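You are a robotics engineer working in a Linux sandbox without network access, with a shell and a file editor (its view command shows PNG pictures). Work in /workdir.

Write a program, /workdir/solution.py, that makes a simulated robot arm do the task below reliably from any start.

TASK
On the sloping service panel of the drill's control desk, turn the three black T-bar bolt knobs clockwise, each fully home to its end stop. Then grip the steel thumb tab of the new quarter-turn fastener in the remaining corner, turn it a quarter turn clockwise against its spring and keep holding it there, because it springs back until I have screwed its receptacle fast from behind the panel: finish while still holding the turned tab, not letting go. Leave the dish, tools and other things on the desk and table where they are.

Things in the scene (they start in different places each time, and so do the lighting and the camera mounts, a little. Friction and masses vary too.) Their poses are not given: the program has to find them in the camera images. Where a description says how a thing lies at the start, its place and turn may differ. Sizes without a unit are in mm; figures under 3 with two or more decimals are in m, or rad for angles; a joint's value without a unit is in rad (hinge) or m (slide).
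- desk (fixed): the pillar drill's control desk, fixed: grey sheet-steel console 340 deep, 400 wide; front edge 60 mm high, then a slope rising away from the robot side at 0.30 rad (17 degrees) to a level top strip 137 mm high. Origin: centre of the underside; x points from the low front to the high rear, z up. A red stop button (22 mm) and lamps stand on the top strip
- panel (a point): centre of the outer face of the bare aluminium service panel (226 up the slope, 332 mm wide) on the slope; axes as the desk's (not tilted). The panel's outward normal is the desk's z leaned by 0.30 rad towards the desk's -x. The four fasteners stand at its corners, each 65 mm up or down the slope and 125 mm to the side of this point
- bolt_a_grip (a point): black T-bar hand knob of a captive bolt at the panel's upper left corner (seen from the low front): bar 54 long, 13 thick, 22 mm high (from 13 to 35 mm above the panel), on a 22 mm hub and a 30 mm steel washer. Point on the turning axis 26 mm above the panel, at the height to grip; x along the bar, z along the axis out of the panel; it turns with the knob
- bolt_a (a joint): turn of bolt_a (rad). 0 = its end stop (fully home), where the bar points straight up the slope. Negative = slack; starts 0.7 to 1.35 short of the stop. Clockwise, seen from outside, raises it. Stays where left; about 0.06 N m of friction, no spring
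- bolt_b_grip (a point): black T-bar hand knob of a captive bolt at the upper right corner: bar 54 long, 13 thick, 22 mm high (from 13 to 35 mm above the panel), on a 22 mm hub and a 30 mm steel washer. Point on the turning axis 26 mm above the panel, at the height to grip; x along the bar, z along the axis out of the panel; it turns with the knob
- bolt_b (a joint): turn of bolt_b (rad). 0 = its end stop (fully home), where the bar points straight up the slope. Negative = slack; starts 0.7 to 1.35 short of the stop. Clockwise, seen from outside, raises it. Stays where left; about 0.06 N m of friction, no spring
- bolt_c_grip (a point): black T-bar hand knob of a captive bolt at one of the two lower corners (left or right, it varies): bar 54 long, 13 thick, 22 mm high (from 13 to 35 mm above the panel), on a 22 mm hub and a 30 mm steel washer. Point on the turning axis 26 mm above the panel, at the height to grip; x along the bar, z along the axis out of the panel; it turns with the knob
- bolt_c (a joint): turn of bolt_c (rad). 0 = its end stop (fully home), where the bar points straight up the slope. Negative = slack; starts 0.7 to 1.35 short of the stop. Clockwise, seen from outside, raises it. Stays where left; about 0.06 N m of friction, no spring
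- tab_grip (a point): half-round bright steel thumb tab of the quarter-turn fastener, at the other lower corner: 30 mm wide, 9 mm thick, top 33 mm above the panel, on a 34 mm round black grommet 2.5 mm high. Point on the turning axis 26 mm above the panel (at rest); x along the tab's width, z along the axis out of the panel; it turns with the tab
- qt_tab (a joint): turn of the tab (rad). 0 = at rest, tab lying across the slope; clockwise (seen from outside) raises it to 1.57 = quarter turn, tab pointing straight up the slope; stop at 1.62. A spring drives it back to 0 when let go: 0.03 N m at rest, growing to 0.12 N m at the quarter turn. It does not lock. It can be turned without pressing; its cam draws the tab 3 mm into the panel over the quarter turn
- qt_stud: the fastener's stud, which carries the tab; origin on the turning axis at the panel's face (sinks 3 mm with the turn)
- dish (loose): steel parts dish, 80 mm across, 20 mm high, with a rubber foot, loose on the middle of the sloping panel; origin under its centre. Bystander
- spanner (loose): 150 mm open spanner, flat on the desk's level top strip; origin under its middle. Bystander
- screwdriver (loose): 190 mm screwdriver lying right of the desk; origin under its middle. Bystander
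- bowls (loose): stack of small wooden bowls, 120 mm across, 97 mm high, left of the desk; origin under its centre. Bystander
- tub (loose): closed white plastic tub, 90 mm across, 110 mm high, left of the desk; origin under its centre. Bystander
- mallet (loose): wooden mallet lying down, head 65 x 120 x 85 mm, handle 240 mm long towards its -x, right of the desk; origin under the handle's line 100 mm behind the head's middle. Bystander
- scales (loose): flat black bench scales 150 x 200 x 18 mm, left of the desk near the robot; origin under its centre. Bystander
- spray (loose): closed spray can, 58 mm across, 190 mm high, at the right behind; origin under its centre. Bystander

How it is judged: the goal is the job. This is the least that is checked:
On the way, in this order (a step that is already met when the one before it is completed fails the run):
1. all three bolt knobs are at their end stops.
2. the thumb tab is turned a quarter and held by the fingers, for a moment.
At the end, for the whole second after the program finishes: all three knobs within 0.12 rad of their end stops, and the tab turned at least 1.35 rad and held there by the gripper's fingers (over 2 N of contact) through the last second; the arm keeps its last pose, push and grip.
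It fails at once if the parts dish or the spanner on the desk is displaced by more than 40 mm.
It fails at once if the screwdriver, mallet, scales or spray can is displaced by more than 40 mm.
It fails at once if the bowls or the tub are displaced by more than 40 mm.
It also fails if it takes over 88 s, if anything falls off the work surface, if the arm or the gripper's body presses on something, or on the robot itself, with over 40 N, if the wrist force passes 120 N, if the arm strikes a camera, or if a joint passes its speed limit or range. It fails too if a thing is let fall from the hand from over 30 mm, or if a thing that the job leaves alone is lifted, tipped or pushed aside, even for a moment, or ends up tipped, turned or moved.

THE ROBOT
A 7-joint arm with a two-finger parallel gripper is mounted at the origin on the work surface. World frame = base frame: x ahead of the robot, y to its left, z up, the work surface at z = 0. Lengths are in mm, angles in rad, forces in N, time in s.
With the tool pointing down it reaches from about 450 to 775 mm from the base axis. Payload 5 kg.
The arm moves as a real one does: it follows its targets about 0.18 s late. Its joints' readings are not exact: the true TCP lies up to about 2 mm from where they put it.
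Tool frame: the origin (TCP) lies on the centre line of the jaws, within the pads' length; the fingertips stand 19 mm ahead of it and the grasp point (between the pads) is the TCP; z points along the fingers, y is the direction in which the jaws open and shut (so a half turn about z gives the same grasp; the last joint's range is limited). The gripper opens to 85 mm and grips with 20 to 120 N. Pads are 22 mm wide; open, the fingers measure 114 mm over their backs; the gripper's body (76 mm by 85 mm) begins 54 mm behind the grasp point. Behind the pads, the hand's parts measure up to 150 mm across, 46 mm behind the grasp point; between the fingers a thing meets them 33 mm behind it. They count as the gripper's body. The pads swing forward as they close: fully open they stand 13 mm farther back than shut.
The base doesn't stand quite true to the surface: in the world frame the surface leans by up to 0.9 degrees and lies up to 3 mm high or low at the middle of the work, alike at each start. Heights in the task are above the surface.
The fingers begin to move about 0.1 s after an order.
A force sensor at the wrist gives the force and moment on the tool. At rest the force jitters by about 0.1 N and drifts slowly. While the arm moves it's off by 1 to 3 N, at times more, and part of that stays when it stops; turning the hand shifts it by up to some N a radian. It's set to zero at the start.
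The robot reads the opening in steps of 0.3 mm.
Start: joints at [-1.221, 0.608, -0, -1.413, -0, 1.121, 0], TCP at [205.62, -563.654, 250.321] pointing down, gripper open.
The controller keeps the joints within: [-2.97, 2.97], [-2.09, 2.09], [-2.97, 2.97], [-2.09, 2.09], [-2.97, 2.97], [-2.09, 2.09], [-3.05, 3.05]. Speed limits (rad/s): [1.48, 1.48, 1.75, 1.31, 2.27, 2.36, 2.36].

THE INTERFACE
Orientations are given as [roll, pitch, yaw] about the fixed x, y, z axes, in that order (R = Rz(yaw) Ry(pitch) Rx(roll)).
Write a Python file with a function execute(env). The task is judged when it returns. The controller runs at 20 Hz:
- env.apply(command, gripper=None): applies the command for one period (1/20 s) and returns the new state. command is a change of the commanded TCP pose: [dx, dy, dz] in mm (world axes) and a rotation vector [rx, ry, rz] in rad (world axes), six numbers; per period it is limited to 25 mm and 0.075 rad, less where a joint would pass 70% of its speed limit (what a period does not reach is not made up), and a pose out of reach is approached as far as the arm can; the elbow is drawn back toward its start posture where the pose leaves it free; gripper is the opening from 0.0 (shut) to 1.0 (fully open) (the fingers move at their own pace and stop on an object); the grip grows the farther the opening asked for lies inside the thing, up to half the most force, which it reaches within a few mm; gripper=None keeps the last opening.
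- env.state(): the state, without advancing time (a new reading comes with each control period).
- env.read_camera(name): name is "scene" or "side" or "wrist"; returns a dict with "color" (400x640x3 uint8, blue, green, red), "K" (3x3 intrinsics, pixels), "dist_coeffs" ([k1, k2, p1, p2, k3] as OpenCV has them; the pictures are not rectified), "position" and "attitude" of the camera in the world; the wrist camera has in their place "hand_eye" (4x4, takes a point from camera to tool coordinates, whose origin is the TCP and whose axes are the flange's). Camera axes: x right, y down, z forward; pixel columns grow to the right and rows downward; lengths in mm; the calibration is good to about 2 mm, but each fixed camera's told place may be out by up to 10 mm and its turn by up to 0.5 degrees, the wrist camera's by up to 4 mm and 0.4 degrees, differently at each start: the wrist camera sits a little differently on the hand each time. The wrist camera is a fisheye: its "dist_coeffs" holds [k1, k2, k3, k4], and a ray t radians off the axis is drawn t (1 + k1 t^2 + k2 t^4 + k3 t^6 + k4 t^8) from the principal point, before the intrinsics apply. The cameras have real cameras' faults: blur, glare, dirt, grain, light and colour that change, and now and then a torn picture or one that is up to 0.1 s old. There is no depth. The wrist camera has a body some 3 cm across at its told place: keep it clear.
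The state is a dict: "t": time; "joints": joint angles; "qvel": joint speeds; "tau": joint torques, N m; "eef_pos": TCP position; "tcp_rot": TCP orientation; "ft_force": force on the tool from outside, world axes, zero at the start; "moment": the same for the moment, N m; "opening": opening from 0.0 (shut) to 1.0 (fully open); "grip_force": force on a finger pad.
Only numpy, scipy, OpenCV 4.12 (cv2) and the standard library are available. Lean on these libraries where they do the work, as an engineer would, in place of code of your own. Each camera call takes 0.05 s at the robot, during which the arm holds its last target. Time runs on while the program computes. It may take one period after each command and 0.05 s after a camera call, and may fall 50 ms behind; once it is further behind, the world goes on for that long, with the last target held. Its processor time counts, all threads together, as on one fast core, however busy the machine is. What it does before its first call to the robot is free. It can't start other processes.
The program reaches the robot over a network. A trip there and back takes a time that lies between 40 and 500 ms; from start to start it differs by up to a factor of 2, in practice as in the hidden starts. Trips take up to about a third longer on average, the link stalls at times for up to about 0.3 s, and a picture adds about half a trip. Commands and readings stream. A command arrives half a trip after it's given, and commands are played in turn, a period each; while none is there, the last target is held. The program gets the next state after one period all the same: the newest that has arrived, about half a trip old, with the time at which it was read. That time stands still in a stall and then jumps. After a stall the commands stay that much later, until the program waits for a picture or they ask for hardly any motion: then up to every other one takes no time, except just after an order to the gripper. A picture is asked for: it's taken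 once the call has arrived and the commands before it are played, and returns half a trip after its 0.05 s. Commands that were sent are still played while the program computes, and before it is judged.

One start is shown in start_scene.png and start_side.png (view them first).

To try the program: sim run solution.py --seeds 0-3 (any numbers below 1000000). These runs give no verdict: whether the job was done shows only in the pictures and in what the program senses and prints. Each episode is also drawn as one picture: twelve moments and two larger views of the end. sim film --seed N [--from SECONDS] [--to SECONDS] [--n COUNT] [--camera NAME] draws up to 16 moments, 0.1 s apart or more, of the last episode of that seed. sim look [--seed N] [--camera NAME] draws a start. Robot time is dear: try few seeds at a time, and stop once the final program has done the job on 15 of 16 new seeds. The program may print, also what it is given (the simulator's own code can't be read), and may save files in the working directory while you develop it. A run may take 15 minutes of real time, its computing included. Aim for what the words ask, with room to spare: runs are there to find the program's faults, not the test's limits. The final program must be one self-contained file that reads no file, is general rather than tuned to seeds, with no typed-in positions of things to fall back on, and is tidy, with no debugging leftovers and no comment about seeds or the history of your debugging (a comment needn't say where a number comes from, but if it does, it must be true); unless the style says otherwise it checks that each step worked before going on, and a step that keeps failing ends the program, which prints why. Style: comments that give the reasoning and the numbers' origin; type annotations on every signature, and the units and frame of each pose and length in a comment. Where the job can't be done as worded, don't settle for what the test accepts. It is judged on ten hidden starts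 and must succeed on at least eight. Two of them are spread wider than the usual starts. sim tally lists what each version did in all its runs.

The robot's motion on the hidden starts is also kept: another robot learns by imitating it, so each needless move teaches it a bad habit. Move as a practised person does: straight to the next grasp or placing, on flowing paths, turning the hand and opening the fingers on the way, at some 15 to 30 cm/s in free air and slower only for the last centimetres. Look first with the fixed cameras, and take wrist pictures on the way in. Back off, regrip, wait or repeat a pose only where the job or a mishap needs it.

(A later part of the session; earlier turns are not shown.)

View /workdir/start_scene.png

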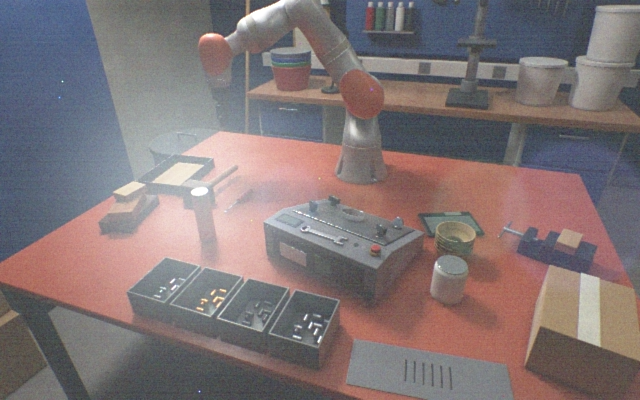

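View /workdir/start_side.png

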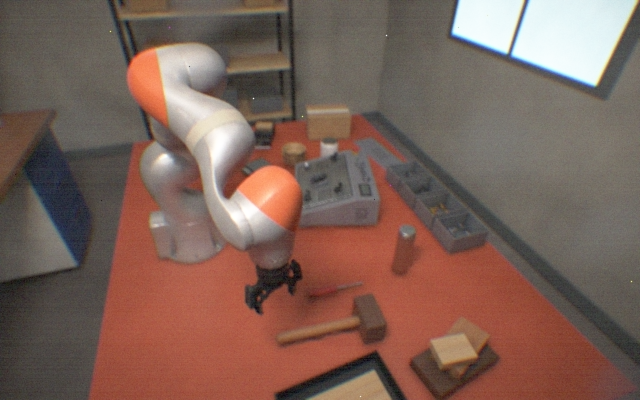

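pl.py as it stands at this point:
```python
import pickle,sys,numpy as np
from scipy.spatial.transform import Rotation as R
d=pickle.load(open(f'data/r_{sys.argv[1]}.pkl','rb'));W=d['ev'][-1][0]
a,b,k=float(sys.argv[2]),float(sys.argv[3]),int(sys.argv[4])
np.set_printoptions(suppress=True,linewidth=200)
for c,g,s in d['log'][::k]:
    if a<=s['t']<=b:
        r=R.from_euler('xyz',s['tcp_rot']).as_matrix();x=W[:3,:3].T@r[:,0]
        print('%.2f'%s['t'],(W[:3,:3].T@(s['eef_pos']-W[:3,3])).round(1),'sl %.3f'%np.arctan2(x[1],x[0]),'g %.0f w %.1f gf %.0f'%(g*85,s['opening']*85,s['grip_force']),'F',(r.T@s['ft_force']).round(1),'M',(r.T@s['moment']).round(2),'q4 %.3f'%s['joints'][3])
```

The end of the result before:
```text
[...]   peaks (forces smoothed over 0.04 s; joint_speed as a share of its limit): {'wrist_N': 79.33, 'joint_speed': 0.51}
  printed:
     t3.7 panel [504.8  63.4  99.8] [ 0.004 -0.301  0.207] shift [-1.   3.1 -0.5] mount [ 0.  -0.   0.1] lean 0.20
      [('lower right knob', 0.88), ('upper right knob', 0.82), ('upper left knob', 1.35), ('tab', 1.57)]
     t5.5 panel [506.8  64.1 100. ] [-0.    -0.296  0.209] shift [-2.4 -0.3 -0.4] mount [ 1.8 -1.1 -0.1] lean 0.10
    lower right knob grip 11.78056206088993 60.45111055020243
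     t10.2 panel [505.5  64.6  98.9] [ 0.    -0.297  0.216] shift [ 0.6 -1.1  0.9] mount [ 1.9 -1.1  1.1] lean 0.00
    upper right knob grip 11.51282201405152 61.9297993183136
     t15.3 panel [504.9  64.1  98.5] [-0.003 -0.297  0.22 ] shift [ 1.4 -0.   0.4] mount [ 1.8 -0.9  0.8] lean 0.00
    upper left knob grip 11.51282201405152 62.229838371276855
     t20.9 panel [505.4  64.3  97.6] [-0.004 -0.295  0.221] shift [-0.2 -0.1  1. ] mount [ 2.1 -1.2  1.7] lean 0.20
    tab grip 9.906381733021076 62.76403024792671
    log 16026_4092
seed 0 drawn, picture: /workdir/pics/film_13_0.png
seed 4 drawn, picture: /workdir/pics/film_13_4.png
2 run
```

```bash
cd /workdir; python3 pl.py 16183_4279 5 26 3
```

```bash
cd /workdir; python3 pl.py 16026_4092 5 26 3
```

View /workdir/pics/film_13_0.png

```text
5.11 [  64.7 -126.    51.1] sl 1.073 g 42 w 42.0 gf 0 F [0.9 0.4 1.7] M [ 0.27 -0.12 -0.01] q4 -1.475
5.27 [  65.4 -125.9   41.4] sl 1.080 g 42 w 42.0 gf 0 F [0.6 1.6 0.4] M [ 0.25 -0.13 -0.01] q4 -1.467
5.73 [  65.7 -126.    38.1] sl 1.082 g 9 w 42.0 gf 0 F [0.9 1.  0.2] M [ 0.26 -0.12 -0.01] q4 -1.465
5.88 [  65.4 -125.7   38.2] sl 1.083 g 9 w 21.4 gf 0 F [0.8 0.8 0.1] M [ 0.27 -0.12 -0.02] q4 -1.466
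6.04 [  65.3 -125.6   38.6] sl 1.084 g 9 w 11.5 gf 61 F [-0.1  7.7  4.9] M [-1.04 -0.3   0.02] q4 -1.467
6.19 [  65.3 -125.6   38.6] sl 1.084 g 9 w 11.5 gf 60 F [-0.5  9.7  8.3] M [-1.5  -0.34  0.04] q4 -1.467
6.34 [  65.3 -125.6   38.6] sl 1.084 g 9 w 11.5 gf 60 F [-0.5 10.4  9.2] M [-1.62 -0.37  0.04] q4 -1.467
6.48 [  65.3 -125.6   38.6] sl 1.080 g 9 w 11.5 gf 60 F [-0.5 10.2  9.4] M [-1.64 -0.35 -0.09] q4 -1.467
6.63 [  65.3 -125.6   38.6] sl 1.023 g 9 w 11.5 gf 60 F [ 0.  11.1  8.6] M [-1.75 -0.25 -0.1 ] q4 -1.467
6.78 [  65.3 -125.7   38.6] sl 0.883 g 9 w 11.5 gf 60 F [ 1.2 11.1  9.2] M [-1.96 -0.04 -0.1 ] q4 -1.467
6.94 [  65.3 -125.7   38.6] sl 0.699 g 9 w 11.5 gf 60 F [ 4.8 12.1  8.2] M [-2.12  0.29 -0.1 ] q4 -1.467
7.08 [  65.3 -125.8   38.6] sl 0.527 g 9 w 11.5 gf 60 F [ 5.1 11.8 10.5] M [-2.14  0.62 -0.1 ] q4 -1.467
7.23 [  65.3 -125.8   38.6] sl 0.343 g 9 w 11.5 gf 60 F [ 6.8 11.5 10.4] M [-2.1   0.99 -0.1 ] q4 -1.467
7.39 [  65.3 -125.9   38.6] sl 0.149 g 9 w 11.5 gf 60 F [ 9.1 10.9 11.7] M [-2.04  1.38 -0.09] q4 -1.467
7.53 [  65.3 -126.    38.6] sl 0.005 g 9 w 11.5 gf 59 F [10.6  9.7 13.2] M [-1.98  1.61 -0.08] q4 -1.467
7.68 [  65.3 -126.    38.6] sl -0.062 g 9 w 11.5 gf 69 F [10.1  9.8 12.4] M [-1.99  1.55 -1.44] q4 -1.467
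7.83 [  65.3 -126.    38.7] sl -0.079 g 9 w 11.5 gf 77 F [10.6  9.7 12.7] M [-2.02  1.62 -1.79] q4 -1.467
7.98 [  65.3 -126.    38.7] sl -0.083 g 9 w 11.5 gf 79 F [10.5  9.1 12.4] M [-2.01  1.61 -1.86] q4 -1.467
8.13 [  65.3 -126.    38.7] sl -0.084 g 42 w 11.5 gf 79 F [10.5  9.3 12.6] M [-1.99  1.62 -1.89] q4 -1.467
8.29 [  64.9 -125.6   38.6] sl -0.085 g 42 w 18.7 gf 0 F [ 0.  -0.8  0.2] M [ 0.02 -0.37 -0.  ] q4 -1.468
8.43 [  64.7 -125.2   38.6] sl -0.085 g 42 w 39.6 gf 0 F [ 1.  -0.2  0.2] M [-0.01 -0.3  -0.  ] q4 -1.468
8.58 [  64.7 -125.2   38.6] sl -0.085 g 42 w 42.0 gf 0 F [ 0.8 -0.3  0.2] M [-0.02 -0.31  0.  ] q4 -1.468
8.73 [  64.7 -125.2   38.6] sl -0.085 g 42 w 42.0 gf 0 F [ 0.8 -0.1  0.4] M [-0.01 -0.3  -0.01] q4 -1.468
8.89 [  64.6 -125.1   41.9] sl -0.085 g 42 w 42.0 gf 0 F [ 1.3 -0.4  1.9] M [-0.03 -0.29 -0.01] q4 -1.470
9.03 [  64.7 -121.6   59.9] sl -0.070 g 42 w 42.0 gf 0 F [0.9 2.4 0.5] M [-0.15 -0.3   0.  ] q4 -1.485
9.18 [ 65.3 -99.4  82.3] sl 0.021 g 42 w 42.0 gf 0 F [ 0.1  0.2 -2.5] M [-0.05 -0.3  -0.  ] q4 -1.519
9.33 [ 65.6 -63.5  93.6] sl 0.166 g 42 w 42.0 gf 0 F [ 1.8  0.3 -1.3] M [ 0.04 -0.29 -0.01] q4 -1.557
9.49 [ 65.7 -21.5  98.1] sl 0.337 g 42 w 42.0 gf 0 F [ 1.4  0.5 -0.1] M [ 0.1  -0.29 -0.02] q4 -1.588
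9.64 [65.9 19.2 98.5] sl 0.504 g 42 w 42.0 gf 0 F [ 2.6  1.2 -1.1] M [ 0.14 -0.23 -0.02] q4 -1.608
9.79 [66.2 59.9 95.3] sl 0.670 g 42 w 42.0 gf 0 F [ 0.2  2.2 -1.3] M [ 0.18 -0.22 -0.02] q4 -1.616
9.93 [66.4 95.1 85.6] sl 0.814 g 42 w 42.0 gf 0 F [ 0.9  1.4 -0.9] M [ 0.28 -0.13 -0.02] q4 -1.613
10.08 [ 66.4 116.3  67.5] sl 0.899 g 42 w 42.0 gf 0 F [ 1.3 -1.2  0.5] M [ 0.29 -0.12 -0.01] q4 -1.603
10.23 [ 66.1 122.9  51.3] sl 0.926 g 42 w 42.0 gf 0 F [ 2.3 -0.1  1. ] M [ 0.26 -0.16 -0.01] q4 -1.593
10.38 [ 66.  124.4  42.6] sl 0.933 g 42 w 42.0 gf 0 F [0.9 0.6 1.1] M [ 0.25 -0.17 -0.01] q4 -1.588
10.53 [ 66.1 124.7  39.9] sl 0.934 g 42 w 42.0 gf 0 F [0.7 0.6 0. ] M [ 0.25 -0.16 -0.01] q4 -1.586
10.81 [ 66.1 124.8  39.1] sl 0.935 g 9 w 42.0 gf 0 F [0.6 0.6 0.2] M [ 0.25 -0.16 -0.01] q4 -1.585
10.96 [ 66.1 124.8  39.1] sl 0.935 g 9 w 28.6 gf 0 F [0.9 0.6 0. ] M [ 0.25 -0.17 -0.01] q4 -1.585
11.11 [ 66.1 124.8  39.2] sl 0.935 g 9 w 11.5 gf 62 F [-0.8 -0.2 -7. ] M [ 0.44 -0.5   0.03] q4 -1.585
11.26 [ 66.1 124.8  39.2] sl 0.935 g 9 w 11.5 gf 62 F [-0.6 -0.3 -6.6] M [ 0.48 -0.49  0.04] q4 -1.585
11.42 [ 66.1 124.8  39.2] sl 0.935 g 9 w 11.5 gf 62 F [-0.7 -0.6 -6.3] M [ 0.47 -0.49  0.04] q4 -1.585
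11.56 [ 66.1 124.8  39.2] sl 0.931 g 9 w 11.5 gf 62 F [-0.8 -0.4 -6.2] M [ 0.46 -0.49 -0.07] q4 -1.585
11.72 [ 66.1 124.7  39.2] sl 0.865 g 9 w 11.5 gf 62 F [ 0.2  1.3 -5.9] M [ 0.12 -0.49 -0.1 ] q4 -1.585
11.86 [ 66.2 124.6  39.2] sl 0.726 g 9 w 11.5 gf 61 F [-1.1  4.1 -6.1] M [-0.49 -0.5  -0.1 ] q4 -1.585
12.01 [ 66.3 124.4  39.2] sl 0.546 g 9 w 11.5 gf 61 F [ 0.   7.7 -5.4] M [-1.18 -0.39 -0.11] q4 -1.585
12.16 [ 66.4 124.2  39.2] sl 0.357 g 9 w 11.5 gf 61 F [ 1.6  8.6 -4.5] M [-1.78 -0.2  -0.11] q4 -1.585
12.31 [ 66.5 123.9  39.2] sl 0.167 g 9 w 11.5 gf 61 F [ 2.1 11.1 -3.2] M [-2.35  0.11 -0.1 ] q4 -1.585
12.46 [ 66.5 123.7  39.2] sl 0.008 g 9 w 11.5 gf 61 F [ 4.6 13.1 -1.4] M [-2.8   0.42 -0.09] q4 -1.585
12.61 [ 66.5 123.7  39.2] sl -0.061 g 9 w 11.5 gf 70 F [ 5.5 12.4 -3.1] M [-2.7   0.95 -1.48] q4 -1.585
12.77 [ 66.6 123.7  39.3] sl -0.080 g 9 w 11.5 gf 79 F [ 6.1 13.2 -2.5] M [-2.82  0.72 -1.82] q4 -1.585
12.91 [ 66.6 123.7  39.3] sl -0.084 g 9 w 11.5 gf 80 F [ 5.9 13.3 -2.6] M [-2.82  0.72 -1.89] q4 -1.585
13.06 [ 66.6 123.7  39.3] sl -0.084 g 42 w 11.5 gf 81 F [ 5.7 13.3 -2.6] M [-2.8   0.72 -1.91] q4 -1.585
13.22 [ 66.4 124.2  39.2] sl -0.086 g 42 w 18.7 gf 0 F [ 0.2 -0.7  0.3] M [-0.01 -0.34 -0.  ] q4 -1.585
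13.36 [ 66.1 124.8  39.1] sl -0.085 g 42 w 39.9 gf 0 F [ 1.   0.1 -0.1] M [-0.02 -0.3  -0.01] q4 -1.585
13.51 [ 66.1 124.8  39.1] sl -0.085 g 42 w 42.0 gf 0 F [1.2 0.  0. ] M [-0.03 -0.3  -0.  ] q4 -1.585
13.67 [ 66.1 124.8  39.1] sl -0.085 g 42 w 42.0 gf 0 F [ 1.1 -0.1 -0.1] M [-0.02 -0.3  -0.01] q4 -1.585
13.81 [ 65.9 124.8  41.8] sl -0.085 g 42 w 42.0 gf 0 F [1.1 0.6 2.4] M [-0.03 -0.28 -0.01] q4 -1.587
13.96 [ 63.8 124.9  60.9] sl -0.065 g 42 w 42.0 gf 0 F [ 1.6 -0.1  0. ] M [-0.01 -0.22  0.  ] q4 -1.605
14.11 [ 51.  124.9  83.8] sl 0.054 g 42 w 42.0 gf 0 F [ 3.3 -1.3  0.2] M [ 0.02 -0.27 -0.  ] q4 -1.659
14.26 [ 31.4 124.8  94.6] sl 0.227 g 42 w 42.0 gf 0 F [ 1.1  0.9 -0.1] M [ 0.08 -0.28 -0.01] q4 -1.726
14.41 [ 10.4 124.8  98.4] sl 0.414 g 42 w 42.0 gf 0 F [ 1.2  2.3 -0.3] M [ 0.12 -0.27 -0.01] q4 -1.793
14.57 [-12.  124.9  98.3] sl 0.616 g 42 w 42.0 gf 0 F [ 0.7  0.9 -1.4] M [ 0.17 -0.24 -0.01] q4 -1.861
14.72 [-33.2 124.9  94.1] sl 0.808 g 42 w 42.0 gf 0 F [ 1.6 -0.1  0.4] M [ 0.22 -0.2  -0.01] q4 -1.923
14.86 [-51.3 124.9  80.9] sl 0.971 g 42 w 42.0 gf 0 F [-0.3  0.5  0.4] M [ 0.29 -0.19 -0.02] q4 -1.971
15.01 [-60.4 125.2  61.4] sl 1.054 g 42 w 42.0 gf 0 F [0.  1.  0.7] M [ 0.28 -0.15 -0.01] q4 -1.987
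15.16 [-63.2 125.4  47.2] sl 1.078 g 42 w 42.0 gf 0 F [0.7 0.5 2. ] M [ 0.28 -0.12 -0.02] q4 -1.986
15.31 [-63.8 125.5  40.9] sl 1.083 g 42 w 42.0 gf 0 F [0.9 1.2 1.2] M [ 0.27 -0.13 -0.02] q4 -1.983
15.46 [-63.9 125.5  39.2] sl 1.084 g 42 w 42.0 gf 0 F [ 0.9  0.6 -0.4] M [ 0.26 -0.12 -0.01] q4 -1.983
15.72 [-63.9 125.5  38.7] sl 1.085 g 9 w 42.0 gf 0 F [ 0.7  1.  -0.4] M [ 0.26 -0.13 -0.02] q4 -1.982
15.88 [-64.2 125.1  38.5] sl 1.087 g 9 w 21.4 gf 1 F [ 0.8  1.  -0.6] M [ 0.4  -0.1  -0.01] q4 -1.982
16.02 [-64.3 124.7  38.6] sl 1.090 g 9 w 11.8 gf 78 F [  1.6  -5.9 -36.9] M [1.7  0.1  0.06] q4 -1.982
16.18 [-64.3 124.6  38.6] sl 1.092 g 9 w 11.8 gf 78 F [  3.3  -6.7 -39.8] M [1.85 0.41 0.06] q4 -1.982
16.32 [-64.3 124.6  38.6] sl 1.092 g 9 w 11.8 gf 78 F [  3.6  -6.8 -39.8] M [1.85 0.52 0.06] q4 -1.982
16.48 [-64.3 124.6  38.6] sl 1.079 g 9 w 11.8 gf 78 F [  3.6  -6.5 -40.7] M [ 1.81  0.5  -0.08] q4 -1.982
16.62 [-64.2 124.5  38.6] sl 0.991 g 9 w 11.8 gf 78 F [  2.5  -3.  -39.3] M [ 1.44  0.3  -0.09] q4 -1.982
16.77 [-64.1 124.4  38.6] sl 0.835 g 9 w 11.8 gf 78 F [  1.7  -2.  -39.2] M [ 0.81  0.01 -0.09] q4 -1.981
16.93 [-64.  124.3  38.5] sl 0.656 g 9 w 11.8 gf 77 F [  1.9   0.8 -37.7] M [ 0.16 -0.18 -0.1 ] q4 -1.981
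17.07 [-63.9 124.1  38.6] sl 0.473 g 9 w 11.8 gf 77 F [  1.9   3.4 -36.6] M [-0.49 -0.26 -0.09] q4 -1.981
17.23 [-63.9 123.9  38.5] sl 0.288 g 9 w 11.8 gf 77 F [  1.3   6.5 -36. ] M [-1.13 -0.29 -0.1 ] q4 -1.981
17.38 [-63.8 123.7  38.5] sl 0.098 g 9 w 11.8 gf 77 F [  2.4   9.  -36.4] M [-1.82 -0.13 -0.1 ] q4 -1.981
17.52 [-63.8 123.6  38.6] sl -0.020 g 9 w 11.8 gf 77 F [  2.2   8.7 -34.4] M [-2.09 -0.17 -0.7 ] q4 -1.981
17.68 [-63.7 123.6  38.6] sl -0.065 g 9 w 11.8 gf 91 F [  4.2  10.4 -35.6] M [-2.29  0.26 -1.79] q4 -1.981
17.82 [-63.6 123.6  38.6] sl -0.074 g 9 w 11.8 gf 96 F [  4.3  10.5 -35.8] M [-2.3   0.34 -1.99] q4 -1.981
17.98 [-63.6 123.6  38.6] sl -0.077 g 9 w 11.8 gf 97 F [  4.1  10.4 -35.7] M [-2.31  0.32 -2.04] q4 -1.981
18.12 [-63.6 123.6  38.6] sl -0.077 g 42 w 11.8 gf 98 F [  4.3  10.5 -35.6] M [-2.32  0.33 -2.06] q4 -1.981
18.27 [-64.3 124.1  38.3] sl -0.078 g 42 w 24.9 gf 0 F [ 0.4 -0.   0.6] M [-0.02 -0.31 -0.01] q4 -1.982
18.43 [-64.7 124.1  38. ] sl -0.078 g 42 w 42.0 gf 0 F [1.1 0.2 0.4] M [-0.03 -0.28 -0.01] q4 -1.982
18.57 [-64.7 124.1  38. ] sl -0.078 g 42 w 42.0 gf 0 F [1.  0.4 0.4] M [-0.03 -0.29 -0.01] q4 -1.982
18.73 [-64.8 124.1  38.2] sl -0.078 g 42 w 42.0 gf 0 F [1.2 0.3 0.9] M [-0.02 -0.29 -0.01] q4 -1.982
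18.88 [-64.9 123.9  44.9] sl -0.077 g 42 w 42.0 gf 0 F [0.8 0.5 1.7] M [ 0.01 -0.3   0.  ] q4 -1.987
19.02 [-64.4 117.1  66.8] sl -0.029 g 42 w 42.0 gf 0 F [ 1.2 -1.4 -1.5] M [ 0.04 -0.3  -0.  ] q4 -2.001
19.18 [-64.3  99.6  82.8] sl 0.085 g 42 w 42.0 gf 0 F [ 1.4 -0.8  0.2] M [ 0.06 -0.29  0.  ] q4 -2.011
19.32 [-64.4  78.8  90.4] sl 0.221 g 42 w 42.0 gf 0 F [ 1.5  2.  -1. ] M [ 0.08 -0.29 -0.  ] q4 -2.016
19.48 [-64.4  57.4  93.9] sl 0.362 g 42 w 42.0 gf 0 F [0.2 0.1 1. ] M [ 0.11 -0.28 -0.01] q4 -2.015
19.63 [-64.4  34.6  95.6] sl 0.513 g 42 w 42.0 gf 0 F [ 0.8  1.4 -1.1] M [ 0.15 -0.25 -0.01] q4 -2.010
19.77 [-64.4  14.2  96. ] sl 0.648 g 42 w 42.0 gf 0 F [-0.1  0.2  0.3] M [ 0.2  -0.22 -0.01] q4 -2.003
19.93 [-64.3  -7.6  95.7] sl 0.791 g 42 w 42.0 gf 0 F [1.5 1.2 0.2] M [ 0.23 -0.18 -0.01] q4 -1.991
20.08 [-64.3 -30.6  94.6] sl 0.944 g 42 w 42.0 gf 0 F [1.  1.  0.5] M [ 0.25 -0.15 -0.01] q4 -1.976
20.23 [-64.3 -52.6  92.4] sl 1.090 g 42 w 42.0 gf 0 F [ 2.3  0.9 -0.3] M [ 0.28 -0.11 -0.01] q4 -1.957
20.38 [-64.2 -73.6  89.2] sl 1.228 g 42 w 42.0 gf 0 F [ 0.3  1.6 -0.2] M [ 0.29 -0.07 -0.01] q4 -1.937
20.53 [-64.  -97.4  81.9] sl 1.385 g 42 w 42.0 gf 0 F [-0.7  1.2 -1.5] M [ 0.28 -0.04 -0.02] q4 -1.908
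20.68 [ -64.  -115.5   67.3] sl 1.502 g 42 w 42.0 gf 0 F [-1.3  0.6 -1.2] M [ 0.29 -0.07 -0.01] q4 -1.880
20.82 [ -64.2 -123.4   49.6] sl 1.554 g 42 w 42.0 gf 0 F [-0.5  1.   0.1] M [ 0.28 -0.02 -0.02] q4 -1.861
20.98 [ -64.3 -125.3   37.9] sl 1.569 g 42 w 42.0 gf 0 F [0.4 1.1 1. ] M [ 0.29  0.02 -0.02] q4 -1.851
21.12 [ -64.3 -125.7   34. ] sl 1.572 g 42 w 42.0 gf 0 F [ 0.8  0.5 -0.1] M [ 0.3   0.02 -0.01] q4 -1.848
21.41 [ -64.3 -125.9   32.8] sl 1.573 g 5 w 42.0 gf 0 F [ 0.5  0.9 -0.1] M [ 0.29  0.02 -0.02] q4 -1.847
21.55 [ -64.3 -125.8   32.7] sl 1.572 g 5 w 36.1 gf 0 F [ 0.5  1.  -0.2] M [ 0.29  0.02 -0.01] q4 -1.847
21.70 [ -64.6 -125.5   32.8] sl 1.572 g 5 w 13.9 gf 0 F [ 0.6  1.1 -0.4] M [ 0.28  0.03 -0.02] q4 -1.849
21.85 [ -64.7 -125.3   32.9] sl 1.571 g 5 w 7.8 gf 63 F [-1.1  2.2 -2.1] M [ 0.01 -0.37  0.15] q4 -1.850
22.00 [ -64.7 -125.3   33. ] sl 1.571 g 5 w 7.8 gf 63 F [-1.8  3.  -1.2] M [-0.1  -0.49  0.15] q4 -1.850
22.15 [ -64.8 -125.3   33. ] sl 1.571 g 5 w 7.8 gf 63 F [-1.9  3.1 -0.8] M [-0.11 -0.53  0.14] q4 -1.850
22.31 [ -64.8 -125.3   32.9] sl 1.555 g 5 w 7.8 gf 63 F [-1.7  3.4 -0. ] M [-0.13 -0.52 -0.07] q4 -1.850
22.45 [ -64.8 -125.3   32.7] sl 1.467 g 5 w 7.8 gf 63 F [-1.2  3.4 -3.3] M [-0.23 -0.59 -0.08] q4 -1.850
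22.61 [ -64.7 -125.4   32.6] sl 1.297 g 5 w 7.8 gf 66 F [ -1.    2.1 -22.4] M [ 0.26 -0.46 -0.19] q4 -1.850
22.75 [ -64.6 -125.4   32.5] sl 1.124 g 5 w 7.8 gf 69 F [ -1.1  -2.3 -41.9] M [ 0.84 -0.55 -0.31] q4 -1.849
22.90 [ -64.5 -125.5   32.5] sl 0.936 g 5 w 7.8 gf 72 F [ -2.7  -3.4 -58.4] M [ 1.4  -0.89 -0.44] q4 -1.849
23.06 [ -64.4 -125.6   32.4] sl 0.736 g 5 w 7.8 gf 74 F [ -4.8  -5.1 -73.8] M [ 1.54 -1.41 -0.46] q4 -1.849
23.21 [ -64.3 -125.7   32.2] sl 0.546 g 5 w 7.8 gf 77 F [ -7.3  -7.5 -90.8] M [ 1.77 -2.22 -0.66] q4 -1.848
23.35 [ -64.2 -125.8   32.1] sl 0.367 g 5 w 7.8 gf 78 F [ -8.5  -5.8 -92.3] M [ 1.37 -2.51 -0.63] q4 -1.848
23.51 [ -64.2 -125.9   31.7] sl 0.172 g 5 w 7.8 gf 79 F [-11.1  -2.4 -94.8] M [ 0.77 -2.78 -0.79] q4 -1.848
23.65 [ -64.1 -126.    31.5] sl 0.050 g 5 w 7.8 gf 80 F [ -13.6   -1.  -100.1] M [ 0.42 -3.26 -0.46] q4 -1.848
23.81 [ -64.1 -126.1   31.5] sl 0.003 g 5 w 7.8 gf 80 F [ -13.6    0.6 -100.7] M [ 0.15 -3.32 -0.63] q4 -1.848
23.96 [ -64.1 -126.1   31.5] sl -0.007 g 5 w 7.8 gf 80 F [ -13.8   -0.7 -103. ] M [ 0.34 -3.29 -0.14] q4 -1.848
24.10 [ -64.1 -126.1   31.5] sl -0.010 g 5 w 7.8 gf 80 F [ -13.5   -0.7 -101.8] M [ 0.28 -3.3  -0.29] q4 -1.848
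```

```text
5.01 [ -64.8 -126.    50.3] sl 0.862 g 42 w 42.0 gf 0 F [-2.   0.3  1. ] M [ 0.16 -0.25 -0.02] q4 -2.070
5.16 [ -65.5 -125.6   42.3] sl 0.867 g 42 w 42.0 gf 0 F [-2.9 -1.1  0.9] M [ 0.17 -0.26 -0.02] q4 -2.070
5.32 [ -65.7 -125.5   39.9] sl 0.868 g 42 w 42.0 gf 0 F [-1.9 -0.3  0.5] M [ 0.15 -0.25 -0.02] q4 -2.070
5.61 [ -65.7 -125.5   39.4] sl 0.868 g 9 w 42.0 gf 0 F [-1.7 -0.4 -0.2] M [ 0.17 -0.26 -0.02] q4 -2.070
5.77 [ -65.1 -125.5   39.4] sl 0.869 g 9 w 22.5 gf 0 F [-1.9 -0.2  0.1] M [ 0.17 -0.25 -0.02] q4 -2.070
5.92 [ -64.2 -125.6   39.6] sl 0.869 g 9 w 11.8 gf 60 F [-7.9 -2.1 -5.7] M [ 0.07 -1.46 -0.08] q4 -2.070
6.06 [ -64.1 -125.6   39.6] sl 0.869 g 9 w 11.8 gf 60 F [-10.   -3.3  -4.6] M [ 0.31 -1.87 -0.07] q4 -2.070
6.22 [ -64.1 -125.5   39.6] sl 0.869 g 9 w 11.8 gf 59 F [-9.6 -4.  -4.7] M [ 0.44 -1.75 -0.08] q4 -2.070
6.36 [ -64.1 -125.6   39.6] sl 0.867 g 9 w 11.8 gf 59 F [-9.8 -3.9 -4.7] M [ 0.44 -1.79 -0.08] q4 -2.070
6.51 [ -64.1 -125.5   39.6] sl 0.817 g 9 w 11.8 gf 59 F [-11.4  -4.6  -5.8] M [ 0.37 -1.86 -0.1 ] q4 -2.070
6.67 [ -64.2 -125.5   39.6] sl 0.670 g 9 w 11.8 gf 58 F [-10.   -1.9  -7.1] M [ 0.19 -1.75 -0.11] q4 -2.070
6.81 [ -64.2 -125.4   39.5] sl 0.501 g 9 w 11.8 gf 58 F [-10.5  -0.5  -6.4] M [-0.12 -1.66 -0.11] q4 -2.070
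6.97 [ -64.2 -125.4   39.5] sl 0.301 g 9 w 11.8 gf 58 F [-10.9   0.5  -5.3] M [-0.44 -1.79 -0.1 ] q4 -2.070
7.12 [ -64.3 -125.3   39.5] sl 0.113 g 9 w 11.5 gf 58 F [-10.2   0.3  -5.3] M [-0.54 -1.7  -0.09] q4 -2.070
7.27 [ -64.3 -125.3   39.5] sl -0.024 g 9 w 11.5 gf 59 F [-10.3   1.5  -2.7] M [-0.69 -1.65 -0.38] q4 -2.070
7.41 [ -64.2 -125.3   39.5] sl -0.072 g 9 w 11.5 gf 71 F [-10.4   3.   -3.3] M [-0.82 -1.72 -1.44] q4 -2.070
7.56 [ -64.1 -125.2   39.6] sl -0.085 g 9 w 11.5 gf 76 F [-9.7  2.6 -1.9] M [-0.78 -1.38 -1.61] q4 -2.070
7.72 [ -64.  -125.3   39.6] sl -0.088 g 9 w 11.5 gf 77 F [-8.3  2.9 -1.1] M [-0.81 -1.46 -1.59] q4 -2.070
7.86 [ -64.  -125.2   39.6] sl -0.089 g 42 w 11.5 gf 77 F [-8.2  2.3 -1.1] M [-0.67 -1.39 -1.6 ] q4 -2.070
8.02 [ -63.7 -125.3   39.6] sl -0.090 g 42 w 22.2 gf 0 F [-0.9  0.3 -0.2] M [-0.06 -0.26 -0.01] q4 -2.070
8.17 [ -63.5 -125.3   39.6] sl -0.090 g 42 w 41.8 gf 0 F [-1.   0.1 -0. ] M [-0.07 -0.27 -0.01] q4 -2.070
8.31 [ -63.5 -125.3   39.6] sl -0.090 g 42 w 42.0 gf 0 F [-1.   0.1 -0.1] M [-0.07 -0.26 -0.  ] q4 -2.070
8.46 [ -63.6 -125.3   39.6] sl -0.090 g 42 w 42.0 gf 0 F [-0.9  0.   0.2] M [-0.07 -0.27 -0.  ] q4 -2.070
8.61 [ -63.3 -125.5   44.2] sl -0.090 g 42 w 42.0 gf 0 F [-1.9  1.2  2.8] M [-0.08 -0.28 -0.01] q4 -2.070
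8.76 [ -57.4 -126.4   66.1] sl -0.062 g 42 w 42.0 gf 0 F [-0.8  0.6  0.3] M [-0.1  -0.36 -0.01] q4 -2.066
8.92 [ -36.4 -127.2   88.4] sl 0.075 g 42 w 42.0 gf 0 F [-2.5 -0.1 -2.3] M [-0.02 -0.33 -0.01] q4 -2.030
9.07 [ -11.3 -127.3   97.1] sl 0.254 g 42 w 42.0 gf 0 F [-3.   0.6 -1.5] M [ 0.03 -0.33 -0.01] q4 -1.980
9.22 [  15.1 -127.1   98.4] sl 0.445 g 42 w 42.0 gf 0 F [-3.6  0.4  0.3] M [ 0.12 -0.33 -0.02] q4 -1.925
9.36 [  40.2 -126.9   92.1] sl 0.625 g 42 w 42.0 gf 0 F [-0.2 -0.3 -1.8] M [ 0.17 -0.26 -0.02] q4 -1.870
9.45 [  52.9 -126.9   81.5] sl 0.716 g 42 w 42.0 gf 0 F [-0.4  1.  -1.6] M [ 0.16 -0.24 -0.02] q4 -1.840
9.67 [  63.8 -126.5   54.8] sl 0.796 g 42 w 42.0 gf 0 F [-2.1  0.6 -0.5] M [ 0.24 -0.29 -0.02] q4 -1.807
9.81 [  65.1 -126.3   45.1] sl 0.805 g 42 w 42.0 gf 0 F [-2.  -0.1  0.4] M [ 0.24 -0.28 -0.01] q4 -1.801
9.96 [  65.3 -126.3   41. ] sl 0.808 g 42 w 42.0 gf 0 F [-2.3 -0.4 -0.1] M [ 0.24 -0.29 -0.02] q4 -1.798
10.30 [  65.5 -126.3   39.8] sl 0.808 g 9 w 42.0 gf 0 F [-1.9 -0.2 -0.4] M [ 0.25 -0.28 -0.02] q4 -1.798
10.44 [  65.4 -126.2   39.7] sl 0.809 g 9 w 31.3 gf 0 F [-1.5 -0.5 -0.3] M [ 0.25 -0.29 -0.02] q4 -1.798
10.60 [  64.9 -125.5   39.4] sl 0.813 g 9 w 11.5 gf 62 F [ -4.6  -5.4 -22.9] M [ 1.34 -1.01 -0.  ] q4 -1.799
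10.74 [  64.9 -125.4   39.3] sl 0.814 g 9 w 11.5 gf 62 F [ -6.1  -5.3 -24.9] M [ 1.34 -1.26  0.04] q4 -1.800
10.89 [  64.9 -125.4   39.3] sl 0.815 g 9 w 11.5 gf 62 F [ -6.5  -5.2 -26.4] M [ 1.3  -1.36  0.05] q4 -1.800
11.04 [  64.9 -125.4   39.3] sl 0.815 g 9 w 11.5 gf 62 F [ -6.6  -5.2 -26.4] M [ 1.28 -1.4  -0.01] q4 -1.800
11.19 [  64.8 -125.4   39.3] sl 0.789 g 9 w 11.5 gf 62 F [ -6.9  -6.  -26.3] M [ 1.28 -1.43 -0.09] q4 -1.800
11.34 [  64.8 -125.4   39.3] sl 0.677 g 9 w 11.5 gf 63 F [ -7.6  -5.6 -28.1] M [ 1.19 -1.61 -0.1 ] q4 -1.800
11.50 [  64.7 -125.4   39.3] sl 0.496 g 9 w 11.5 gf 63 F [ -9.4  -4.  -27.9] M [ 0.92 -1.91 -0.1 ] q4 -1.800
11.65 [  64.7 -125.4   39.3] sl 0.307 g 9 w 11.5 gf 63 F [ -8.9  -2.2 -30.5] M [ 0.62 -2.12 -0.09] q4 -1.800
11.79 [  64.6 -125.3   39.3] sl 0.129 g 9 w 11.5 gf 63 F [-10.6  -1.3 -29.5] M [ 0.31 -2.28 -0.09] q4 -1.800
11.95 [  64.6 -125.3   39.3] sl -0.019 g 9 w 11.5 gf 63 F [ -9.9   0.6 -27.1] M [-0.02 -2.43 -0.3 ] q4 -1.800
12.10 [  64.8 -125.3   39.3] sl -0.068 g 9 w 11.5 gf 72 F [ -9.2   0.8 -25.3] M [-0.26 -2.12 -1.42] q4 -1.800
12.25 [  64.8 -125.3   39.3] sl -0.080 g 9 w 11.5 gf 77 F [ -9.5   0.9 -25.9] M [-0.32 -2.18 -1.65] q4 -1.800
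12.39 [  64.8 -125.3   39.3] sl -0.083 g 9 w 11.5 gf 78 F [ -9.7   0.9 -26.1] M [-0.32 -2.19 -1.69] q4 -1.800
12.54 [  64.8 -125.3   39.3] sl -0.083 g 42 w 11.5 gf 78 F [ -9.7   1.  -26. ] M [-0.31 -2.17 -1.71] q4 -1.800
12.69 [  65.  -125.2   39. ] sl -0.085 g 42 w 22.2 gf 0 F [-1.5  0.2 -0.1] M [-0.03 -0.37 -0.01] q4 -1.800
12.84 [  64.9 -125.2   38.9] sl -0.085 g 42 w 41.8 gf 0 F [-1.2  0.1 -0.3] M [-0.03 -0.37 -0.01] q4 -1.800
12.99 [  64.9 -125.2   38.9] sl -0.085 g 42 w 42.0 gf 0 F [-1.1  0.1 -0.3] M [-0.02 -0.37 -0.01] q4 -1.800
13.14 [  64.9 -125.2   39. ] sl -0.085 g 42 w 42.0 gf 0 F [-1.1  0.3  0.1] M [-0.03 -0.37 -0.01] q4 -1.800
13.29 [  64.8 -125.    44.2] sl -0.084 g 42 w 42.0 gf 0 F [-1.6  0.7  2.4] M [-0.05 -0.39 -0.01] q4 -1.803
13.44 [  65.1 -119.3   65.1] sl -0.050 g 42 w 42.0 gf 0 F [-1.6  1.1 -1.2] M [-0.13 -0.37 -0.  ] q4 -1.816
13.59 [ 65.6 -95.8  84.9] sl 0.084 g 42 w 42.0 gf 0 F [-1.6  1.   0.2] M [-0.02 -0.37 -0.01] q4 -1.842
13.74 [ 65.7 -64.5  94.4] sl 0.262 g 42 w 42.0 gf 0 F [-2.5 -0.6 -1.5] M [ 0.06 -0.37 -0.01] q4 -1.868
13.90 [ 65.7 -29.6  98.5] sl 0.462 g 42 w 42.0 gf 0 F [-3.5  0.2 -1. ] M [ 0.15 -0.36 -0.02] q4 -1.889
14.05 [65.9  3.9 99.5] sl 0.654 g 42 w 42.0 gf 0 F [-1.4 -1.2 -0.4] M [ 0.21 -0.32 -0.01] q4 -1.901
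14.19 [66.  35.6 98.5] sl 0.836 g 42 w 42.0 gf 0 F [-2.  -0.8 -0. ] M [ 0.25 -0.28 -0.02] q4 -1.906
14.35 [66.3 71.1 94.4] sl 1.039 g 42 w 42.0 gf 0 F [-1.4 -0.3 -0.4] M [ 0.3  -0.22 -0.01] q4 -1.903
14.49 [ 66.6 100.7  83.7] sl 1.209 g 42 w 42.0 gf 0 F [ 0.4 -1.2 -1.5] M [ 0.35 -0.1  -0.03] q4 -1.894
14.65 [ 66.4 118.5  64.2] sl 1.309 g 42 w 42.0 gf 0 F [-1.1 -1.3 -0. ] M [ 0.36 -0.08 -0.01] q4 -1.882
14.79 [ 66.2 123.2  49.9] sl 1.336 g 42 w 42.0 gf 0 F [-1.7 -0.7  0.2] M [ 0.35 -0.13 -0.02] q4 -1.875
14.94 [ 66.1 124.5  42.4] sl 1.343 g 42 w 42.0 gf 0 F [-2.  -1.2  0.3] M [ 0.35 -0.12 -0.02] q4 -1.871
15.10 [ 66.1 124.7  40.1] sl 1.345 g 42 w 42.0 gf 0 F [-1.5 -0.9 -0.5] M [ 0.36 -0.14 -0.02] q4 -1.870
15.40 [ 66.2 124.8  39.6] sl 1.345 g 9 w 42.0 gf 0 F [-2.  -1.  -0.5] M [ 0.36 -0.14 -0.02] q4 -1.870
15.55 [ 65.8 124.8  39.5] sl 1.346 g 9 w 23.8 gf 0 F [-2.5 -1.1 -0.1] M [ 0.36 -0.14 -0.03] q4 -1.870
15.71 [ 65.  124.9  39.4] sl 1.349 g 9 w 11.5 gf 62 F [ -2.4  -3.7 -13.1] M [ 1.1  -0.3   0.05] q4 -1.873
15.85 [ 64.9 124.9  39.4] sl 1.349 g 9 w 11.5 gf 62 F [ -2.4  -2.8 -13.3] M [ 0.87 -0.29  0.05] q4 -1.873
16.00 [ 64.9 124.9  39.4] sl 1.350 g 9 w 11.5 gf 62 F [ -2.4  -2.4 -13.2] M [ 0.79 -0.29  0.05] q4 -1.873
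16.16 [ 64.9 124.9  39.4] sl 1.347 g 9 w 11.5 gf 62 F [ -2.4  -2.5 -13.2] M [ 0.76 -0.31 -0.08] q4 -1.873
16.30 [ 64.9 124.8  39.4] sl 1.304 g 9 w 11.5 gf 62 F [ -3.4  -2.3 -13.7] M [ 0.69 -0.35 -0.09] q4 -1.873
16.40 [ 64.9 124.8  39.4] sl 1.224 g 9 w 11.5 gf 62 F [ -3.9  -2.4 -15.2] M [ 0.52 -0.46 -0.1 ] q4 -1.873
16.60 [ 65.  124.8  39.4] sl 1.019 g 9 w 11.5 gf 62 F [ -4.1  -0.1 -13.9] M [ 0.14 -0.67 -0.1 ] q4 -1.873
16.76 [ 65.  124.7  39.4] sl 0.858 g 9 w 11.5 gf 62 F [ -3.4   0.7 -13.6] M [-0.11 -0.7  -0.1 ] q4 -1.873
16.91 [ 65.  124.7  39.4] sl 0.681 g 9 w 11.5 gf 62 F [ -3.5   3.1 -13.1] M [-0.44 -0.73 -0.1 ] q4 -1.873
17.06 [ 65.  124.6  39.3] sl 0.496 g 9 w 11.5 gf 62 F [ -3.1   4.8 -13.6] M [-0.73 -0.67 -0.1 ] q4 -1.873
17.20 [ 65.  124.5  39.3] sl 0.321 g 9 w 11.5 gf 62 F [ -2.9   5.5 -13. ] M [-1.   -0.64 -0.1 ] q4 -1.873
17.35 [ 65.  124.5  39.3] sl 0.136 g 9 w 11.5 gf 62 F [ -2.    6.  -12.7] M [-1.29 -0.47 -0.09] q4 -1.873
17.50 [ 65.  124.4  39.4] sl -0.007 g 9 w 11.5 gf 61 F [ -1.2   6.6 -11.5] M [-1.55 -0.35 -0.08] q4 -1.873
17.65 [ 65.1 124.5  39.4] sl -0.062 g 9 w 11.5 gf 69 F [ -0.4   7.2 -11.2] M [-1.62 -0.18 -1.42] q4 -1.873
17.80 [ 65.2 124.5  39.4] sl -0.076 g 9 w 11.5 gf 74 F [  0.1   6.8 -11.9] M [-1.59 -0.1  -1.67] q4 -1.873
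17.96 [ 65.2 124.5  39.4] sl -0.079 g 9 w 11.5 gf 76 F [  0.1   7.  -11.7] M [-1.6  -0.1  -1.72] q4 -1.873
18.11 [ 65.2 124.5  39.4] sl -0.079 g 42 w 11.5 gf 76 F [  0.3   7.  -11.8] M [-1.6  -0.09 -1.73] q4 -1.873
18.25 [ 64.9 124.7  39.2] sl -0.080 g 42 w 21.2 gf 0 F [-2.1  0.2 -0.2] M [-0.02 -0.39 -0.01] q4 -1.873
18.40 [ 64.8 124.8  39.2] sl -0.080 g 42 w 41.5 gf 0 F [-1.3  0.5 -0. ] M [-0.04 -0.37 -0.02] q4 -1.873
18.55 [ 64.8 124.8  39.2] sl -0.080 g 42 w 42.0 gf 0 F [-1.3  0.4 -0.1] M [-0.05 -0.38 -0.01] q4 -1.873
18.71 [ 64.8 124.8  39.2] sl -0.080 g 42 w 42.0 gf 0 F [-1.3  0.4 -0. ] M [-0.04 -0.37 -0.02] q4 -1.873
18.86 [ 64.6 124.8  44.5] sl -0.080 g 42 w 42.0 gf 0 F [-0.9 -0.6  2.3] M [-0.04 -0.36 -0.01] q4 -1.876
19.01 [ 61.6 125.2  66.4] sl -0.033 g 42 w 42.0 gf 0 F [-1.6  1.1 -0.2] M [-0.01 -0.34 -0.01] q4 -1.890
19.15 [ 52.2 125.5  83.8] sl 0.100 g 42 w 42.0 gf 0 F [-2.2  1.2 -1.8] M [-0.   -0.34 -0.01] q4 -1.910
19.31 [ 38.6 125.6  92.6] sl 0.288 g 42 w 42.0 gf 0 F [-3.  -0.1 -0.7] M [ 0.06 -0.34 -0.02] q4 -1.932
19.46 [ 25.2 125.9  95.7] sl 0.477 g 42 w 42.0 gf 0 F [-2.  -0.8 -0.2] M [ 0.1  -0.28 -0.01] q4 -1.951
19.60 [ 12.4 126.2  96.4] sl 0.658 g 42 w 42.0 gf 0 F [-1.1 -0.   0.9] M [ 0.13 -0.25 -0.02] q4 -1.968
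19.75 [ -1.3 126.5  95.7] sl 0.850 g 42 w 42.0 gf 0 F [-2.6 -0.9 -0.6] M [ 0.15 -0.19 -0.01] q4 -1.987
19.90 [-15.2 126.8  93.5] sl 1.043 g 42 w 42.0 gf 0 F [-3.1 -1.7 -0.7] M [ 0.15 -0.14 -0.02] q4 -2.005
20.05 [-29.5 127.   88.9] sl 1.235 g 42 w 42.0 gf 0 F [-3.  -0.9  0.7] M [ 0.16 -0.1  -0.02] q4 -2.026
20.21 [-45.2 126.8  76.7] sl 1.430 g 42 w 42.0 gf 0 F [-1.9 -2.4 -1.7] M [ 0.19 -0.05 -0.03] q4 -2.049
20.36 [-56.1 126.1  57.9] sl 1.534 g 42 w 42.0 gf 0 F [-2.  -2.5  1. ] M [ 0.18 -0.02 -0.03] q4 -2.064
20.50 [-61.1 125.6  43.8] sl 1.564 g 42 w 42.0 gf 0 F [-1.8 -1.8  0.9] M [ 0.16 -0.01 -0.01] q4 -2.068
20.65 [-63.2 125.3  36.5] sl 1.572 g 42 w 42.0 gf 0 F [-2.  -0.8  0.8] M [ 0.14 -0.01 -0.02] q4 -2.070
20.96 [-63.8 125.2  33.9] sl 1.575 g 5 w 42.0 gf 0 F [-1.6 -1.1 -0.1] M [ 0.16 -0.   -0.01] q4 -2.070
21.11 [-63.8 125.2  33.7] sl 1.575 g 5 w 38.6 gf 0 F [-1.7 -1.1 -0.3] M [ 0.16  0.   -0.02] q4 -2.070
21.26 [-63.8 125.3  33.3] sl 1.575 g 5 w 16.3 gf 0 F [-1.7 -0.9 -0.3] M [ 0.16  0.01 -0.01] q4 -2.070
21.41 [-63.3 125.3  33.2] sl 1.575 g 5 w 9.9 gf 61 F [ -3.7  -6.5 -30.9] M [ 0.34 -0.56  0.1 ] q4 -2.070
21.56 [-63.3 125.3  33.1] sl 1.575 g 5 w 9.9 gf 63 F [ -4.2  -7.8 -35.6] M [ 0.63 -0.62  0.11] q4 -2.070
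21.71 [-63.3 125.3  33.1] sl 1.575 g 5 w 9.9 gf 63 F [ -4.2  -8.2 -36.5] M [ 0.71 -0.62  0.1 ] q4 -2.070
21.87 [-63.3 125.3  33.1] sl 1.566 g 5 w 9.9 gf 63 F [ -3.8  -8.5 -38.8] M [ 0.84 -0.4  -0.05] q4 -2.070
22.02 [-63.3 125.4  33. ] sl 1.487 g 5 w 9.9 gf 64 F [ -4.5  -9.5 -47.6] M [ 1.07 -0.36 -0.15] q4 -2.069
22.17 [-63.2 125.5  32.7] sl 1.334 g 5 w 9.9 gf 61 F [ -5.2  -9.1 -52.1] M [ 0.84 -0.28 -0.23] q4 -2.069
22.32 [-63.1 125.5  32.5] sl 1.154 g 5 w 9.6 gf 61 F [ -7.7  -8.2 -58.4] M [ 0.67 -0.66 -0.28] q4 -2.069
22.46 [-63.1 125.4  32.1] sl 0.977 g 5 w 9.4 gf 61 F [-10.5  -6.6 -61.1] M [ 0.29 -1.47 -0.3 ] q4 -2.069
22.62 [-63.1 125.4  31.8] sl 0.776 g 5 w 8.8 gf 60 F [-13.7  -4.1 -63.6] M [-0.21 -1.91 -0.31] q4 -2.069
22.77 [-63.1 125.3  31.4] sl 0.584 g 5 w 8.6 gf 61 F [-12.6   0.6 -63.8] M [-0.99 -1.83 -0.35] q4 -2.069
22.92 [-63.1 125.2  31.1] sl 0.391 g 5 w 8.0 gf 60 F [-12.4   4.1 -63.3] M [-1.63 -2.01 -0.47] q4 -2.069
23.06 [-63.1 125.1  30.7] sl 0.210 g 5 w 8.0 gf 61 F [-12.8   9.7 -68. ] M [-2.12 -2.08 -0.63] q4 -2.069
23.21 [-63.1 125.   30.6] sl 0.062 g 5 w 8.0 gf 66 F [-13.   12.8 -76.7] M [-2.31 -2.3  -0.69] q4 -2.069
23.36 [-63.  125.   30.5] sl 0.004 g 5 w 8.0 gf 68 F [-12.4  14.2 -76.7] M [-2.17 -2.38 -0.7 ] q4 -2.069
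23.51 [-63.  125.   30.5] sl -0.010 g 5 w 8.0 gf 68 F [-11.9  14.3 -75.9] M [-2.19 -2.29 -0.6 ] q4 -2.069
23.67 [-63.  125.   30.5] sl -0.014 g 5 w 8.0 gf 68 F [-12.   14.9 -75.4] M [-2.23 -2.23 -0.67] q4 -2.069
```

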